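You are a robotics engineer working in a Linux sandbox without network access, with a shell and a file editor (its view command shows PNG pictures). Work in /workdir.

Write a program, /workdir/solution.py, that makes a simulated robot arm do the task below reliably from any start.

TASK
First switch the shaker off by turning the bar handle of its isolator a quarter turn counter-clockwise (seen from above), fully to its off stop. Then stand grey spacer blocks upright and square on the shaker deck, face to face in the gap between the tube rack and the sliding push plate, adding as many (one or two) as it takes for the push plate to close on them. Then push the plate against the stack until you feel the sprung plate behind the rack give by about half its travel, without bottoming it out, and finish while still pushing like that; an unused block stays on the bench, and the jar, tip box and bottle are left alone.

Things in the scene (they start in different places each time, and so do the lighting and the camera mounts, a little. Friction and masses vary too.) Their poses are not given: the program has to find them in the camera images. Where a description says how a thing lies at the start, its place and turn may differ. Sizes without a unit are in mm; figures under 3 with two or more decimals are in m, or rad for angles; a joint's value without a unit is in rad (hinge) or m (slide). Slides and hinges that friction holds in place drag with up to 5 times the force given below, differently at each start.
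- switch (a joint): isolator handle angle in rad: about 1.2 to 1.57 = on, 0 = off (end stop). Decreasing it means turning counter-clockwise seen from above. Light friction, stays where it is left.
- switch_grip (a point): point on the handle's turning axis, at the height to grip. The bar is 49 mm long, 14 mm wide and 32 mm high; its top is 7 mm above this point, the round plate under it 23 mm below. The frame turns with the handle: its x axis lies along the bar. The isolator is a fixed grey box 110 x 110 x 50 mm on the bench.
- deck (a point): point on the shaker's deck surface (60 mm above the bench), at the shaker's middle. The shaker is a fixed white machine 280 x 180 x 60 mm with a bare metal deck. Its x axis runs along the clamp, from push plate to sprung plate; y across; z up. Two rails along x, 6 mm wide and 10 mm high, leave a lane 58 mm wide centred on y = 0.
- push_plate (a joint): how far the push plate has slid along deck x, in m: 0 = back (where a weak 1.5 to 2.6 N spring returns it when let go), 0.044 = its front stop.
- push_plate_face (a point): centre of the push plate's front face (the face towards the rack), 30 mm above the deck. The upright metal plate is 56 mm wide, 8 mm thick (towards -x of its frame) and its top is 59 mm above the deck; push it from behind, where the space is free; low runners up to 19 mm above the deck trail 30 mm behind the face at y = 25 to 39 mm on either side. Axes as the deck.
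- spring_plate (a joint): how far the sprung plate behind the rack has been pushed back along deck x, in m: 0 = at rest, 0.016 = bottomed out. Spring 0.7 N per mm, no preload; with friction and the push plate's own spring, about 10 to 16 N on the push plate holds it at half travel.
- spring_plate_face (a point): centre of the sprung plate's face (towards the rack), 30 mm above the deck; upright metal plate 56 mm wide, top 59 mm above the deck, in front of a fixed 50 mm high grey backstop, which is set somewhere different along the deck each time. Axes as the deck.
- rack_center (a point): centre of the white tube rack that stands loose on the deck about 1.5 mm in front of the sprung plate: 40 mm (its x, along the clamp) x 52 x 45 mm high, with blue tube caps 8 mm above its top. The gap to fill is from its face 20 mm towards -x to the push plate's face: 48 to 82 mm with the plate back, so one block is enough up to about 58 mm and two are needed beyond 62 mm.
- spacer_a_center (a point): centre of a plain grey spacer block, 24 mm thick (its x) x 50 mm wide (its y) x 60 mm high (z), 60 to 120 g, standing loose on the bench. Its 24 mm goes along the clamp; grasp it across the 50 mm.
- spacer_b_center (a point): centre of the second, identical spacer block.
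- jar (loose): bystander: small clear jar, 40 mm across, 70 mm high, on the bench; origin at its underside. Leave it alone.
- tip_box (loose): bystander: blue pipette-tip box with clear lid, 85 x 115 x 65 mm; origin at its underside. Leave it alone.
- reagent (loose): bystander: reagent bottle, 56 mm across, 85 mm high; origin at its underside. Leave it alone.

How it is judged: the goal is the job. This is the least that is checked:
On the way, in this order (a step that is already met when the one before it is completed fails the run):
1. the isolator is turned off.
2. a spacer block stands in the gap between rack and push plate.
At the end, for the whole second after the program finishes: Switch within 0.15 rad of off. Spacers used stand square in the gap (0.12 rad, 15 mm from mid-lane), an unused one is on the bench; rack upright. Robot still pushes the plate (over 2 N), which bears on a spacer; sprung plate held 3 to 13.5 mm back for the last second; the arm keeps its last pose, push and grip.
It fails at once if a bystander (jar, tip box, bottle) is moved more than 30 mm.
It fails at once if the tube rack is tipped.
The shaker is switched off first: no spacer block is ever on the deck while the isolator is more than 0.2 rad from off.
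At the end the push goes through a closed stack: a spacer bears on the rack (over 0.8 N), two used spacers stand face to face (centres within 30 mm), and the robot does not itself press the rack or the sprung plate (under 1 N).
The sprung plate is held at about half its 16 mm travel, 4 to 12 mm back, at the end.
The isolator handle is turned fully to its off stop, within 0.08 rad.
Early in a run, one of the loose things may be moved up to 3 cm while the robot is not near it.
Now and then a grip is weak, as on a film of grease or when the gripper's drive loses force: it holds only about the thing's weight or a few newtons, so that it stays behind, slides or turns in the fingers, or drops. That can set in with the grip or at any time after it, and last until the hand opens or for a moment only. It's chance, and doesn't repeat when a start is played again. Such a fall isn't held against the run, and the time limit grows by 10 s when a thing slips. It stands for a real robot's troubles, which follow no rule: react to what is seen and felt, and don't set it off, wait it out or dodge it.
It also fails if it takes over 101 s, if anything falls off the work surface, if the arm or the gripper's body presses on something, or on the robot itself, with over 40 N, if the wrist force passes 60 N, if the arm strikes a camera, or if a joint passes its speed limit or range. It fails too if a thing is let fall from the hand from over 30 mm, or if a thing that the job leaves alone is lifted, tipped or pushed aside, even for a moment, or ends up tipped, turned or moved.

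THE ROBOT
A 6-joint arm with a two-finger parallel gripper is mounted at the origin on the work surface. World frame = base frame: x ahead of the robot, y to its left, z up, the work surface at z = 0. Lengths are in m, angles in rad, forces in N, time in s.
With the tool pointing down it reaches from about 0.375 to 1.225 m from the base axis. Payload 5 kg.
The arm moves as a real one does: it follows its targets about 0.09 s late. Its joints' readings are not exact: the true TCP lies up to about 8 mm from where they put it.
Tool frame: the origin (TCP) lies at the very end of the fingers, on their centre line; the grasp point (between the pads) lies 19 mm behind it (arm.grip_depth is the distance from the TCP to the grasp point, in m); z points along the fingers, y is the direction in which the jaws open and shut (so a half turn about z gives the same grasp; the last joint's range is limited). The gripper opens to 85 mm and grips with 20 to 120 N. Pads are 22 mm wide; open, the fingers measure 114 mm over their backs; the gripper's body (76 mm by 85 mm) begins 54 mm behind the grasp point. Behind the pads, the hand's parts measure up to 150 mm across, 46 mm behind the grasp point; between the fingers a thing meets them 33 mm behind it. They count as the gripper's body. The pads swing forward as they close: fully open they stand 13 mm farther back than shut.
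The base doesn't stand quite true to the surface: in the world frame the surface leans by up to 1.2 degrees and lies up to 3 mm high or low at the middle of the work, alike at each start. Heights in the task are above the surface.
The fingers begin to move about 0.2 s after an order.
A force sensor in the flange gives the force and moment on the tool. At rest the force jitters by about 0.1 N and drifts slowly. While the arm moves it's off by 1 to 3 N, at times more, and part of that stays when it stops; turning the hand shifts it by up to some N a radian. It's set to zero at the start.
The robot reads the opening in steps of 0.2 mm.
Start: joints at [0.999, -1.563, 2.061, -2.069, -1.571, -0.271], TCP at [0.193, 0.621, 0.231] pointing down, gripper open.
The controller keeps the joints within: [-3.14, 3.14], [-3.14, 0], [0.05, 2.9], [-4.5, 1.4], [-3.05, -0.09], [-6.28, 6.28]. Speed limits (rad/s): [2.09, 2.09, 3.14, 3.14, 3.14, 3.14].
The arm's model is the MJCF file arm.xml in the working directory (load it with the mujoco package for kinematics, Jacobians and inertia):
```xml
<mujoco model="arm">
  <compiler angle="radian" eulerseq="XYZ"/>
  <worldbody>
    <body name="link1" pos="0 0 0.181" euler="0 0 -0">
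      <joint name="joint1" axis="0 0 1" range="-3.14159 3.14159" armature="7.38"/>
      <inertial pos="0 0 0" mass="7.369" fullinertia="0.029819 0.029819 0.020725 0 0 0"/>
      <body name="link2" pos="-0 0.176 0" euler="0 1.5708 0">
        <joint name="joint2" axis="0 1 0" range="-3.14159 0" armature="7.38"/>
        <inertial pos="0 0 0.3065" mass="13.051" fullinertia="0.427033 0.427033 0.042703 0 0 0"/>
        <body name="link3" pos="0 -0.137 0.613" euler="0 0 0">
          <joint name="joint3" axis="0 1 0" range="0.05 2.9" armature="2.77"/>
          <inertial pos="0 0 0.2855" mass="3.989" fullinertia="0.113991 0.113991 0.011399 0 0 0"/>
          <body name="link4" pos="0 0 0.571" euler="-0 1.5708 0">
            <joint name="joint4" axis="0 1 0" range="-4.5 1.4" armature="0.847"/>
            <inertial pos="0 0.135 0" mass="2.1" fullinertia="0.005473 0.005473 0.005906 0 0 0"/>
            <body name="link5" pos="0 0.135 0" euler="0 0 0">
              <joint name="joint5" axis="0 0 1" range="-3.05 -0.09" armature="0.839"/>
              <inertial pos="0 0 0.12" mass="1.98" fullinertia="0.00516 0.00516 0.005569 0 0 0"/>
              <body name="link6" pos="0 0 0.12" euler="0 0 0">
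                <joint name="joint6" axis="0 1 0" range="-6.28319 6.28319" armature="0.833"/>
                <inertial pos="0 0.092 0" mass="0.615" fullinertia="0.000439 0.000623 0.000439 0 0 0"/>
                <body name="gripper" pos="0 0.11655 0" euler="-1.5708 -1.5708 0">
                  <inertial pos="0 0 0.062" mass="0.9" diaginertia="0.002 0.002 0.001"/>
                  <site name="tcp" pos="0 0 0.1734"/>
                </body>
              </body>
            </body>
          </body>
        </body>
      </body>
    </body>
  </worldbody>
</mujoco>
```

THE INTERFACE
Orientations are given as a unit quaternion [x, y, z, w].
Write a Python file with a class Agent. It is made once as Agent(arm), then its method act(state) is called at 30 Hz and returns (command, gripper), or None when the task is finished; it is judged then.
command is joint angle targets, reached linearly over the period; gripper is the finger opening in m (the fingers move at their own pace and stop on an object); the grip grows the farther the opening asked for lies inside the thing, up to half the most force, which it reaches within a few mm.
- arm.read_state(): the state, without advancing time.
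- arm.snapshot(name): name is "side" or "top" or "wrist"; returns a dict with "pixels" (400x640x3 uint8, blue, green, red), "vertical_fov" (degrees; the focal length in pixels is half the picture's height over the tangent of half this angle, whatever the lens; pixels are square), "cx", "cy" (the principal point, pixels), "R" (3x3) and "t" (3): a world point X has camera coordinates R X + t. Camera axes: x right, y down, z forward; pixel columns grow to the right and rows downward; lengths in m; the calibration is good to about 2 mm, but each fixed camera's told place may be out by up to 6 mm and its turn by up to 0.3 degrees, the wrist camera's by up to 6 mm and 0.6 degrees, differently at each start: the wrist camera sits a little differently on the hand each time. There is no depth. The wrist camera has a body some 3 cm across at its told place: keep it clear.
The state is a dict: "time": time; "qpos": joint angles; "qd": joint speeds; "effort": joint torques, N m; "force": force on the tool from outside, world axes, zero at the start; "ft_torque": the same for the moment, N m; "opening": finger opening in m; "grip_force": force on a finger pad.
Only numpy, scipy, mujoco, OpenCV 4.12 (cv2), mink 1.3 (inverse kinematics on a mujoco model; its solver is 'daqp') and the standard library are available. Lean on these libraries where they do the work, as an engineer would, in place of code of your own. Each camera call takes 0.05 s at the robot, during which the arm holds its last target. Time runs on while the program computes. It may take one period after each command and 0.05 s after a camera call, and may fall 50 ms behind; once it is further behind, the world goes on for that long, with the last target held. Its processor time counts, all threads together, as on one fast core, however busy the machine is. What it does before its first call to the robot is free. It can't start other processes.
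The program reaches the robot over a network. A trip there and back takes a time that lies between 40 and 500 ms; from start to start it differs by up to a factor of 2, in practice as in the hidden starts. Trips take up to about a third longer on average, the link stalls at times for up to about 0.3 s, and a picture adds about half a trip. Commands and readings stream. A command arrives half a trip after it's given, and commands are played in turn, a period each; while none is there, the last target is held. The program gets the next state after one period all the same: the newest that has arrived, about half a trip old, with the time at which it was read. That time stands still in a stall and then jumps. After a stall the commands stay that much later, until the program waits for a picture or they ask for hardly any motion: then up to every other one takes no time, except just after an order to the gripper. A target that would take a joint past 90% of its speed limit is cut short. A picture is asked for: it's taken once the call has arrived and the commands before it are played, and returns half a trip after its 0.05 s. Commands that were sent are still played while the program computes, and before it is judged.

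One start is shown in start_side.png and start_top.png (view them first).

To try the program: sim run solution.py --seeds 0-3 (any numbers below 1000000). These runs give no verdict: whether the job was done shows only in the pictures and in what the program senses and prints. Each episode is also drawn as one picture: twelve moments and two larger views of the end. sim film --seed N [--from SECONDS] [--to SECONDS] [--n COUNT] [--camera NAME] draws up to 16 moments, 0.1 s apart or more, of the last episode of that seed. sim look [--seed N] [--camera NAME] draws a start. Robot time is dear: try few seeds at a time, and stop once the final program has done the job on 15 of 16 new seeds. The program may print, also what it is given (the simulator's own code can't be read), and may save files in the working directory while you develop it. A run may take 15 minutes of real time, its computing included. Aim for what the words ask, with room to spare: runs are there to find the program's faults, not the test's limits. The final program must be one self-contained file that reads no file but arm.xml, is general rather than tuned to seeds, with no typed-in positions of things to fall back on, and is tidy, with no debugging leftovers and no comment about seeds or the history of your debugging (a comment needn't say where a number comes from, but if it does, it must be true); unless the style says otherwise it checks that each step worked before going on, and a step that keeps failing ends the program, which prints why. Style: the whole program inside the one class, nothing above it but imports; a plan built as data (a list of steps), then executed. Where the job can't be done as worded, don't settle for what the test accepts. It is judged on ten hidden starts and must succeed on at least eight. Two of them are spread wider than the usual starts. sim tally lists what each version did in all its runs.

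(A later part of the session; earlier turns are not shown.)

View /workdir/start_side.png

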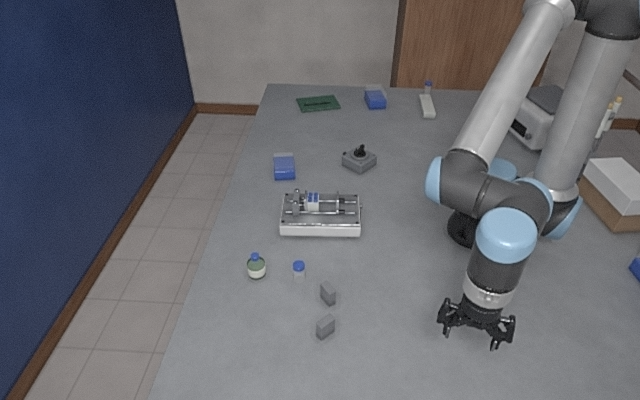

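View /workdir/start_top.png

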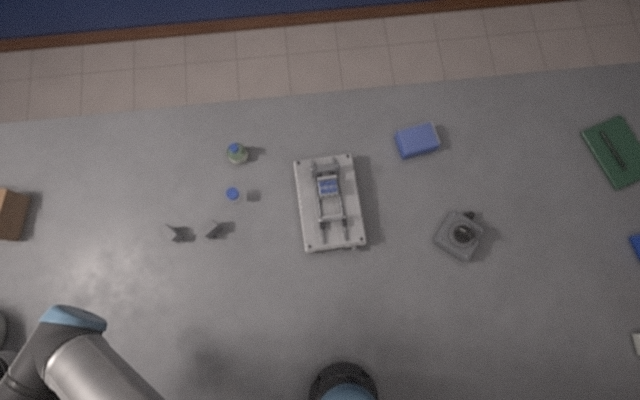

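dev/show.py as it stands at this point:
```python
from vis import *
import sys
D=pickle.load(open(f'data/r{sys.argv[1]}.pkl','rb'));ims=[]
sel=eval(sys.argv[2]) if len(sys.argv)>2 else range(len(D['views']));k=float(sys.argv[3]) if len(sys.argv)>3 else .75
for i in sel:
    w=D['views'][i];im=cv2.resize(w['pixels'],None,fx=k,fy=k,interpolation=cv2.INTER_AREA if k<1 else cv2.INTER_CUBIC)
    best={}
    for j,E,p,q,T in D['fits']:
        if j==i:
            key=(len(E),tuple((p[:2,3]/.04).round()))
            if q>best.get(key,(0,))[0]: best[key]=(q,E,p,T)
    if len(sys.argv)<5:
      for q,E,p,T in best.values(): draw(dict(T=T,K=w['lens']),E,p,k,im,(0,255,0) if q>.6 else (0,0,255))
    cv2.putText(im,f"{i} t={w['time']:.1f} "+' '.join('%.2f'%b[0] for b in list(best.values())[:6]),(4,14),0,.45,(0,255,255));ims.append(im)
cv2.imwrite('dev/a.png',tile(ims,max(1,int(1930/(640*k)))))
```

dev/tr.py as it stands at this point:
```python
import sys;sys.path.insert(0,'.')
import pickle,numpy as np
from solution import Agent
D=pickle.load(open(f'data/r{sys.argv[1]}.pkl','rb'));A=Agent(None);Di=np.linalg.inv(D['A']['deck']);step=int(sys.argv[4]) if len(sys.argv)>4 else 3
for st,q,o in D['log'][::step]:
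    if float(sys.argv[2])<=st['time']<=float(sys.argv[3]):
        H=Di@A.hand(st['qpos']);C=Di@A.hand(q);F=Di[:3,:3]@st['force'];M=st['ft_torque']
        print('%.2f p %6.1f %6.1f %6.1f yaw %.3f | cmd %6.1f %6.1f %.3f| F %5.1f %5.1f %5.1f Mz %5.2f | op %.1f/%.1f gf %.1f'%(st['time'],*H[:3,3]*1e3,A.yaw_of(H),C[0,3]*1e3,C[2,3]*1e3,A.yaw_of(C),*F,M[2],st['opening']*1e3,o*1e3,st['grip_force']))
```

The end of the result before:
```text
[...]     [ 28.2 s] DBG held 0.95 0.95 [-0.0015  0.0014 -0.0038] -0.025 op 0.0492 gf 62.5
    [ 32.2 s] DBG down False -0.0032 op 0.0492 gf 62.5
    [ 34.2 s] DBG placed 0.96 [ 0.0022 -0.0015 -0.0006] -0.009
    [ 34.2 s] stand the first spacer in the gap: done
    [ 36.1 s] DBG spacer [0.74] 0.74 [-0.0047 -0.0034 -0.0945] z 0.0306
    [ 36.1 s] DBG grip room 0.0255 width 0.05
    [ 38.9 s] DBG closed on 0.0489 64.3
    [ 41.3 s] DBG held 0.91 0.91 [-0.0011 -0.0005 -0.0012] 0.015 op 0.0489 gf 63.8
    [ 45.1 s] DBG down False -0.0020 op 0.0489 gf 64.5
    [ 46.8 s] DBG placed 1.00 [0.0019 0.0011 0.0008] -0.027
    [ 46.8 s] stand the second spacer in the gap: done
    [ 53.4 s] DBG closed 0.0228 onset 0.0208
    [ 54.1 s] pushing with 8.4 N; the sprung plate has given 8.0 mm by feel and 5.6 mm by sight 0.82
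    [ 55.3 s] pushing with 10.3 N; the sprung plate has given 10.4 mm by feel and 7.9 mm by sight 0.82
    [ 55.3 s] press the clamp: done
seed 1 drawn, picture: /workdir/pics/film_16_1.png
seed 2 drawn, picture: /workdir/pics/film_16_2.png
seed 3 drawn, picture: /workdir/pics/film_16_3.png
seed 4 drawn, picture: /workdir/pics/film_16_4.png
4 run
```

```bash
cd /workdir; python dev/show.py 1 "[9,10,11,12,13,14,16,17,18,19,20,21]" 1; python dev/tr.py 1 20 23.2 3; echo;  python dev/tr.py 1 36.5 39.2 3; echo; python dev/tr.py 2 21.8 24.8 3
```

View /workdir/dev/a.png

```text
20.03 p  125.5  172.0   -3.1 yaw 1.431 | cmd  125.5  -15.8 1.431| F   1.0   1.3   0.5 Mz -0.01 | op 64.1/64.0 gf 0.0
20.12 p  125.5  172.0   -9.1 yaw 1.431 | cmd  125.5  -20.9 1.431| F   1.4   2.1   0.8 Mz -0.01 | op 64.1/64.0 gf 0.0
20.23 p  125.5  172.0  -15.6 yaw 1.431 | cmd  125.5  -24.7 1.431| F   1.9   2.2   0.0 Mz -0.01 | op 64.1/64.0 gf 0.0
20.33 p  125.5  172.0  -20.4 yaw 1.431 | cmd  125.5  -27.1 1.431| F   1.7   1.2  -0.3 Mz -0.00 | op 64.1/64.0 gf 0.0
20.43 p  125.4  172.0  -24.0 yaw 1.431 | cmd  125.5  -28.1 1.431| F   2.8   1.7  -0.9 Mz -0.02 | op 64.1/64.0 gf 0.0
20.52 p  125.4  172.0  -26.7 yaw 1.431 | cmd  125.5  -28.3 1.431| F   2.1   1.2   0.5 Mz -0.03 | op 64.1/64.0 gf 0.0
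20.63 p  125.4  172.0  -28.0 yaw 1.431 | cmd  125.5  -28.3 1.431| F   1.8   0.4   0.6 Mz -0.02 | op 64.1/42.0 gf 0.0
20.73 p  125.5  172.0  -28.3 yaw 1.431 | cmd  125.5  -28.3 1.431| F   1.5   0.3   0.9 Mz -0.01 | op 64.1/42.0 gf 0.0
20.82 p  125.5  172.0  -28.3 yaw 1.431 | cmd  125.5  -28.3 1.431| F   1.7   0.6   1.1 Mz -0.02 | op 64.1/42.0 gf 0.0
20.93 p  125.5  172.0  -28.3 yaw 1.431 | cmd  125.5  -28.3 1.431| F   1.7   0.4   0.8 Mz -0.01 | op 54.5/42.0 gf 0.0
21.03 p  125.8  171.9  -28.0 yaw 1.431 | cmd  125.5  -28.3 1.431| F   2.6   0.5   5.4 Mz -0.03 | op 48.9/42.0 gf 64.2
21.13 p  125.8  171.9  -28.0 yaw 1.431 | cmd  125.5  -28.1 1.431| F   2.2   0.6   4.7 Mz -0.02 | op 48.9/42.0 gf 64.2
21.23 p  125.8  171.9  -28.0 yaw 1.431 | cmd  125.5  -21.0 1.431| F   1.8   1.0   0.3 Mz -0.03 | op 49.6/42.0 gf 30.6
21.32 p  125.4  172.0  -27.9 yaw 1.431 | cmd  125.5    1.7 1.431| F   1.9   1.0  -0.7 Mz -0.02 | op 49.9/42.0 gf 3.0
21.43 p  125.0  172.0  -21.9 yaw 1.431 | cmd  125.5   36.8 1.431| F   1.9   1.0  -2.5 Mz -0.01 | op 49.9/42.0 gf 2.1
21.53 p  124.9  172.0    0.1 yaw 1.431 | cmd  125.5   73.7 1.431| F   0.4   2.2  -1.4 Mz -0.03 | op 49.2/42.0 gf 0.0
21.62 p  125.3  172.0   30.4 yaw 1.431 | cmd  124.6  101.2 1.422| F   0.4  -0.3  -2.2 Mz -0.01 | op 41.9/42.0 gf 0.0
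21.73 p  125.8  171.9   66.9 yaw 1.431 | cmd  120.6  113.0 1.380| F   1.8  -1.0   4.1 Mz -0.02 | op 41.9/42.0 gf 0.0
21.82 p  125.4  170.8   96.2 yaw 1.422 | cmd  112.0  114.0 1.290| F   2.2   1.7   4.2 Mz -0.01 | op 41.9/42.0 gf 0.0
21.93 p  121.3  165.8  111.7 yaw 1.379 | cmd   98.8  114.0 1.151| F   3.0   2.3   0.9 Mz  0.00 | op 41.9/42.0 gf 0.0
22.03 p  112.7  155.4  114.2 yaw 1.293 | cmd   81.7  114.0 0.973| F   2.2   2.5  -0.6 Mz -0.02 | op 41.9/42.0 gf 0.0
22.12 p  101.0  140.9  114.2 yaw 1.172 | cmd   62.3  114.0 0.770| F   3.0   1.8  -2.0 Mz  0.00 | op 41.9/42.0 gf 0.0
22.23 p   84.6  120.3  114.1 yaw 1.002 | cmd   42.4  114.0 0.562| F   2.7   0.3  -0.2 Mz  0.01 | op 41.9/42.0 gf 0.0
22.33 p   64.2   94.5  114.1 yaw 0.787 | cmd   24.0  114.0 0.369| F  -0.4   0.2   1.7 Mz  0.02 | op 41.9/42.0 gf 0.0
22.43 p   44.5   69.7  114.1 yaw 0.582 | cmd    8.6  114.0 0.208| F  -0.4  -1.0   0.7 Mz  0.01 | op 41.9/42.0 gf 0.0
22.53 p   25.9   46.5  114.1 yaw 0.389 | cmd   -2.5  114.0 0.092| F  -2.8  -0.3  -0.1 Mz  0.01 | op 41.9/42.0 gf 0.0
22.63 p   10.4   27.0  114.0 yaw 0.227 | cmd   -8.9  114.0 0.026| F  -4.6  -1.7   1.2 Mz  0.01 | op 41.9/42.0 gf 0.0
22.72 p    0.5   14.7  114.0 yaw 0.124 | cmd  -11.1  114.0 0.002| F  -4.9  -2.0   0.7 Mz -0.00 | op 41.9/42.0 gf 0.0
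22.82 p   -7.5    4.7  114.0 yaw 0.041 | cmd  -11.3  114.0 0.000| F  -3.7  -0.1   0.7 Mz -0.03 | op 41.9/42.0 gf 0.0
22.93 p  -10.6    0.9  114.0 yaw 0.008 | cmd  -11.3  114.0 0.000| F  -3.7   1.0   0.6 Mz  0.00 | op 41.9/42.0 gf 0.0

36.56 p  -63.4  279.1  -22.2 yaw 1.034 | cmd  -63.3  -27.0 1.034| F   0.4   0.6  -0.5 Mz  0.00 | op 64.1/64.0 gf 0.0
36.67 p  -63.4  279.1  -25.4 yaw 1.034 | cmd  -63.3  -27.4 1.034| F   0.2  -0.0   0.9 Mz -0.01 | op 64.1/64.0 gf 0.0
36.77 p  -63.4  279.1  -26.9 yaw 1.034 | cmd  -63.3  -27.4 1.034| F   0.8  -0.0   0.6 Mz -0.00 | op 64.1/42.0 gf 0.0
36.86 p  -63.3  279.1  -27.3 yaw 1.034 | cmd  -63.3  -27.4 1.034| F   0.2  -0.2   0.3 Mz  0.00 | op 64.1/42.0 gf 0.0
36.96 p  -63.3  279.1  -27.4 yaw 1.034 | cmd  -63.3  -27.4 1.034| F   0.3   0.0   1.0 Mz -0.01 | op 64.1/42.0 gf 0.0
37.07 p  -63.3  279.1  -27.4 yaw 1.034 | cmd  -63.3  -27.4 1.034| F   0.3   0.1   0.8 Mz  0.00 | op 58.2/42.0 gf 0.0
37.16 p  -62.9  279.1  -27.0 yaw 1.034 | cmd  -63.3  -27.4 1.034| F  -0.1   0.9   7.9 Mz  0.01 | op 48.9/42.0 gf 63.7
37.26 p  -62.9  279.1  -27.1 yaw 1.034 | cmd  -63.3  -27.4 1.034| F   0.4   0.7   5.3 Mz  0.00 | op 48.9/42.0 gf 63.3
37.37 p  -62.9  279.1  -27.1 yaw 1.034 | cmd  -63.3  -24.0 1.034| F   0.7   0.7   5.5 Mz -0.01 | op 48.9/42.0 gf 63.3
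37.46 p  -63.0  279.1  -27.0 yaw 1.034 | cmd  -63.3   -6.4 1.034| F   0.9   0.1   0.1 Mz -0.01 | op 48.9/42.0 gf 62.8
37.56 p  -63.7  279.1  -23.5 yaw 1.034 | cmd  -63.3   25.8 1.034| F   0.4   1.5  -3.1 Mz  0.02 | op 48.9/42.0 gf 62.7
37.67 p  -63.9  279.0   -5.2 yaw 1.034 | cmd  -63.3   63.6 1.034| F   0.4   0.8  -3.1 Mz  0.00 | op 48.9/42.0 gf 62.7
37.77 p  -63.5  279.0   25.9 yaw 1.034 | cmd  -63.1   94.9 1.030| F   0.6   0.1  -3.1 Mz -0.01 | op 48.9/42.0 gf 62.7
37.86 p  -62.9  279.1   59.2 yaw 1.034 | cmd  -61.5  111.3 0.998| F   1.2  -0.9   1.4 Mz  0.01 | op 48.9/42.0 gf 62.7
37.96 p  -62.5  277.9   89.3 yaw 1.029 | cmd  -57.7  114.0 0.922| F  -0.7   2.2   1.2 Mz -0.00 | op 48.9/42.0 gf 62.7
38.07 p  -60.8  269.3  109.1 yaw 0.997 | cmd  -51.6  114.0 0.800| F  -1.7   3.8   0.3 Mz -0.00 | op 48.9/42.0 gf 62.7
38.16 p  -57.8  251.8  113.7 yaw 0.932 | cmd  -43.7  114.0 0.644| F  -1.6   3.3  -0.7 Mz  0.02 | op 48.9/42.0 gf 62.7
38.27 p  -51.7  218.3  114.1 yaw 0.808 | cmd  -35.1  114.0 0.473| F   1.4   2.0  -0.9 Mz  0.03 | op 48.9/42.0 gf 62.8
38.36 p  -44.7  181.1  114.0 yaw 0.670 | cmd  -26.7  114.0 0.306| F   0.2  -0.6   2.0 Mz  0.01 | op 48.9/42.0 gf 62.7
38.45 p  -36.9  139.7  114.0 yaw 0.516 | cmd  -19.7  114.0 0.166| F  -1.0   5.1  -0.1 Mz  0.00 | op 48.9/42.0 gf 62.7
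38.56 p  -27.8   91.0  114.0 yaw 0.336 | cmd  -14.7  114.0 0.067| F   0.1   0.5  -0.9 Mz  0.00 | op 48.9/42.0 gf 62.7
38.66 p  -20.6   52.0  114.0 yaw 0.193 | cmd  -12.1  114.0 0.015| F  -3.5   0.5  -0.3 Mz  0.00 | op 48.9/42.0 gf 62.7
38.76 p  -15.5   23.3  114.0 yaw 0.087 | cmd  -11.3  114.0 0.000| F  -3.3  -2.1   1.6 Mz -0.02 | op 48.9/42.0 gf 62.7
38.87 p  -12.4    6.0  114.0 yaw 0.023 | cmd  -11.3  114.0 0.000| F  -3.5  -0.5  -2.1 Mz -0.02 | op 48.9/42.0 gf 62.7
38.96 p  -11.5    0.9  113.9 yaw 0.004 | cmd  -11.3  114.0 0.000| F  -3.8   0.5  -0.7 Mz -0.01 | op 48.9/42.0 gf 62.7

21.87 p -211.3  379.7  -28.5 yaw 1.468 | cmd -211.2  -28.5 1.468| F   0.4  -0.7   0.4 Mz -0.02 | op 64.1/42.0 gf 0.0
21.95 p -211.2  379.7  -28.5 yaw 1.468 | cmd -211.2  -28.5 1.468| F   0.4  -0.6   0.3 Mz  0.01 | op 64.1/42.0 gf 0.0
22.06 p -211.2  379.7  -28.5 yaw 1.468 | cmd -211.2  -28.5 1.468| F   0.5  -0.7  -0.0 Mz -0.01 | op 59.4/42.0 gf 0.0
22.17 p -210.9  380.0  -28.2 yaw 1.468 | cmd -211.2  -28.5 1.468| F  -0.3  -0.4   2.6 Mz -0.03 | op 49.2/42.0 gf 62.7
22.27 p -210.9  380.0  -28.2 yaw 1.468 | cmd -211.2  -28.5 1.468| F   0.1   0.2   4.9 Mz -0.01 | op 49.2/42.0 gf 62.9
22.37 p -210.9  380.0  -28.2 yaw 1.468 | cmd -211.2  -25.1 1.468| F  -0.0   0.1   5.0 Mz -0.02 | op 49.2/42.0 gf 62.9
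22.47 p -211.0  379.9  -28.1 yaw 1.468 | cmd -211.2   -7.6 1.468| F   0.1  -0.6  -1.4 Mz -0.01 | op 49.2/42.0 gf 62.2
22.57 p -211.6  379.4  -23.9 yaw 1.468 | cmd -211.2   24.5 1.468| F   0.4  -1.1  -3.9 Mz -0.02 | op 49.2/42.0 gf 62.4
22.67 p -211.7  379.3   -6.5 yaw 1.468 | cmd -211.2   62.3 1.468| F   0.0  -0.9  -4.3 Mz -0.01 | op 49.2/42.0 gf 62.4
22.77 p -211.4  379.5   24.5 yaw 1.468 | cmd -211.0   94.0 1.467| F  -2.4  -1.2  -2.4 Mz -0.01 | op 49.4/42.0 gf 37.7
22.87 p -211.0  379.9   61.3 yaw 1.468 | cmd -209.0  111.0 1.452| F  -0.5  -0.7  -0.2 Mz  0.00 | op 49.4/42.0 gf 37.2
22.95 p -210.5  379.6   88.0 yaw 1.466 | cmd -203.7  114.0 1.415| F  -0.9   0.3  -1.4 Mz  0.01 | op 49.4/42.0 gf 37.2
23.07 p -208.1  375.4  109.7 yaw 1.450 | cmd -194.4  114.0 1.349| F  -1.4   1.2   0.1 Mz  0.01 | op 49.4/42.0 gf 37.2
23.16 p -203.5  366.5  113.8 yaw 1.416 | cmd -180.9  114.0 1.254| F  -0.3   0.9   0.4 Mz  0.00 | op 49.4/42.0 gf 37.2
23.26 p -194.8  349.9  114.0 yaw 1.352 | cmd -163.6  114.0 1.132| F  -0.6   0.7  -2.5 Mz  0.01 | op 49.4/42.0 gf 37.2
23.37 p -180.4  323.6  114.0 yaw 1.251 | cmd -143.2  114.0 0.988| F  -0.5   2.1   0.6 Mz  0.02 | op 49.4/42.0 gf 37.2
23.47 p -163.1  292.3  114.0 yaw 1.130 | cmd -120.9  114.0 0.830| F  -0.5   0.4  -0.2 Mz -0.02 | op 49.4/42.0 gf 37.2
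23.57 p -142.8  255.4  114.0 yaw 0.987 | cmd  -97.8  114.0 0.667| F   1.1  -0.2  -0.2 Mz -0.00 | op 49.4/42.0 gf 37.2
23.67 p -120.4  215.0  114.0 yaw 0.830 | cmd  -75.2  114.0 0.507| F   0.3   0.0  -0.7 Mz -0.01 | op 49.4/42.0 gf 37.2
23.76 p  -99.4  176.6  114.0 yaw 0.682 | cmd  -54.4  114.0 0.361| F   0.3   1.0  -0.6 Mz -0.03 | op 49.4/42.0 gf 37.2
23.87 p  -75.1  132.1  114.0 yaw 0.510 | cmd  -36.5  114.0 0.234| F   0.6  -1.6  -1.6 Mz -0.03 | op 49.4/42.0 gf 37.2
23.97 p  -54.5   94.4  114.0 yaw 0.364 | cmd  -22.2  114.0 0.134| F  -3.0  -5.4  -2.6 Mz -0.02 | op 49.4/42.0 gf 37.2
24.06 p  -38.1   64.2  113.9 yaw 0.248 | cmd  -12.2  114.0 0.063| F  -0.6  -2.9  -1.5 Mz -0.05 | op 49.4/42.0 gf 37.2
24.17 p  -22.7   35.7  114.0 yaw 0.138 | cmd   -6.2  114.0 0.020| F  -0.9  -0.7  -1.3 Mz -0.03 | op 49.4/42.0 gf 37.2
24.24 p  -14.7   21.1  114.0 yaw 0.082 | cmd   -3.7  114.0 0.003| F  -1.4  -3.0  -0.3 Mz -0.05 | op 49.4/42.0 gf 37.2
24.37 p   -6.7    6.2  114.0 yaw 0.025 | cmd   -3.3  114.0 0.000| F  -1.5  -3.2  -1.2 Mz -0.02 | op 49.4/42.0 gf 37.2
24.47 p   -4.3    1.7  113.9 yaw 0.007 | cmd   -3.3  114.0 0.000| F  -1.3  -2.1  -0.5 Mz -0.02 | op 49.4/42.0 gf 37.2
24.56 p   -3.5    0.2  113.9 yaw 0.001 | cmd   -3.3  114.0 0.000| F  -1.3  -1.6  -0.6 Mz -0.02 | op 49.4/42.0 gf 37.2
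```

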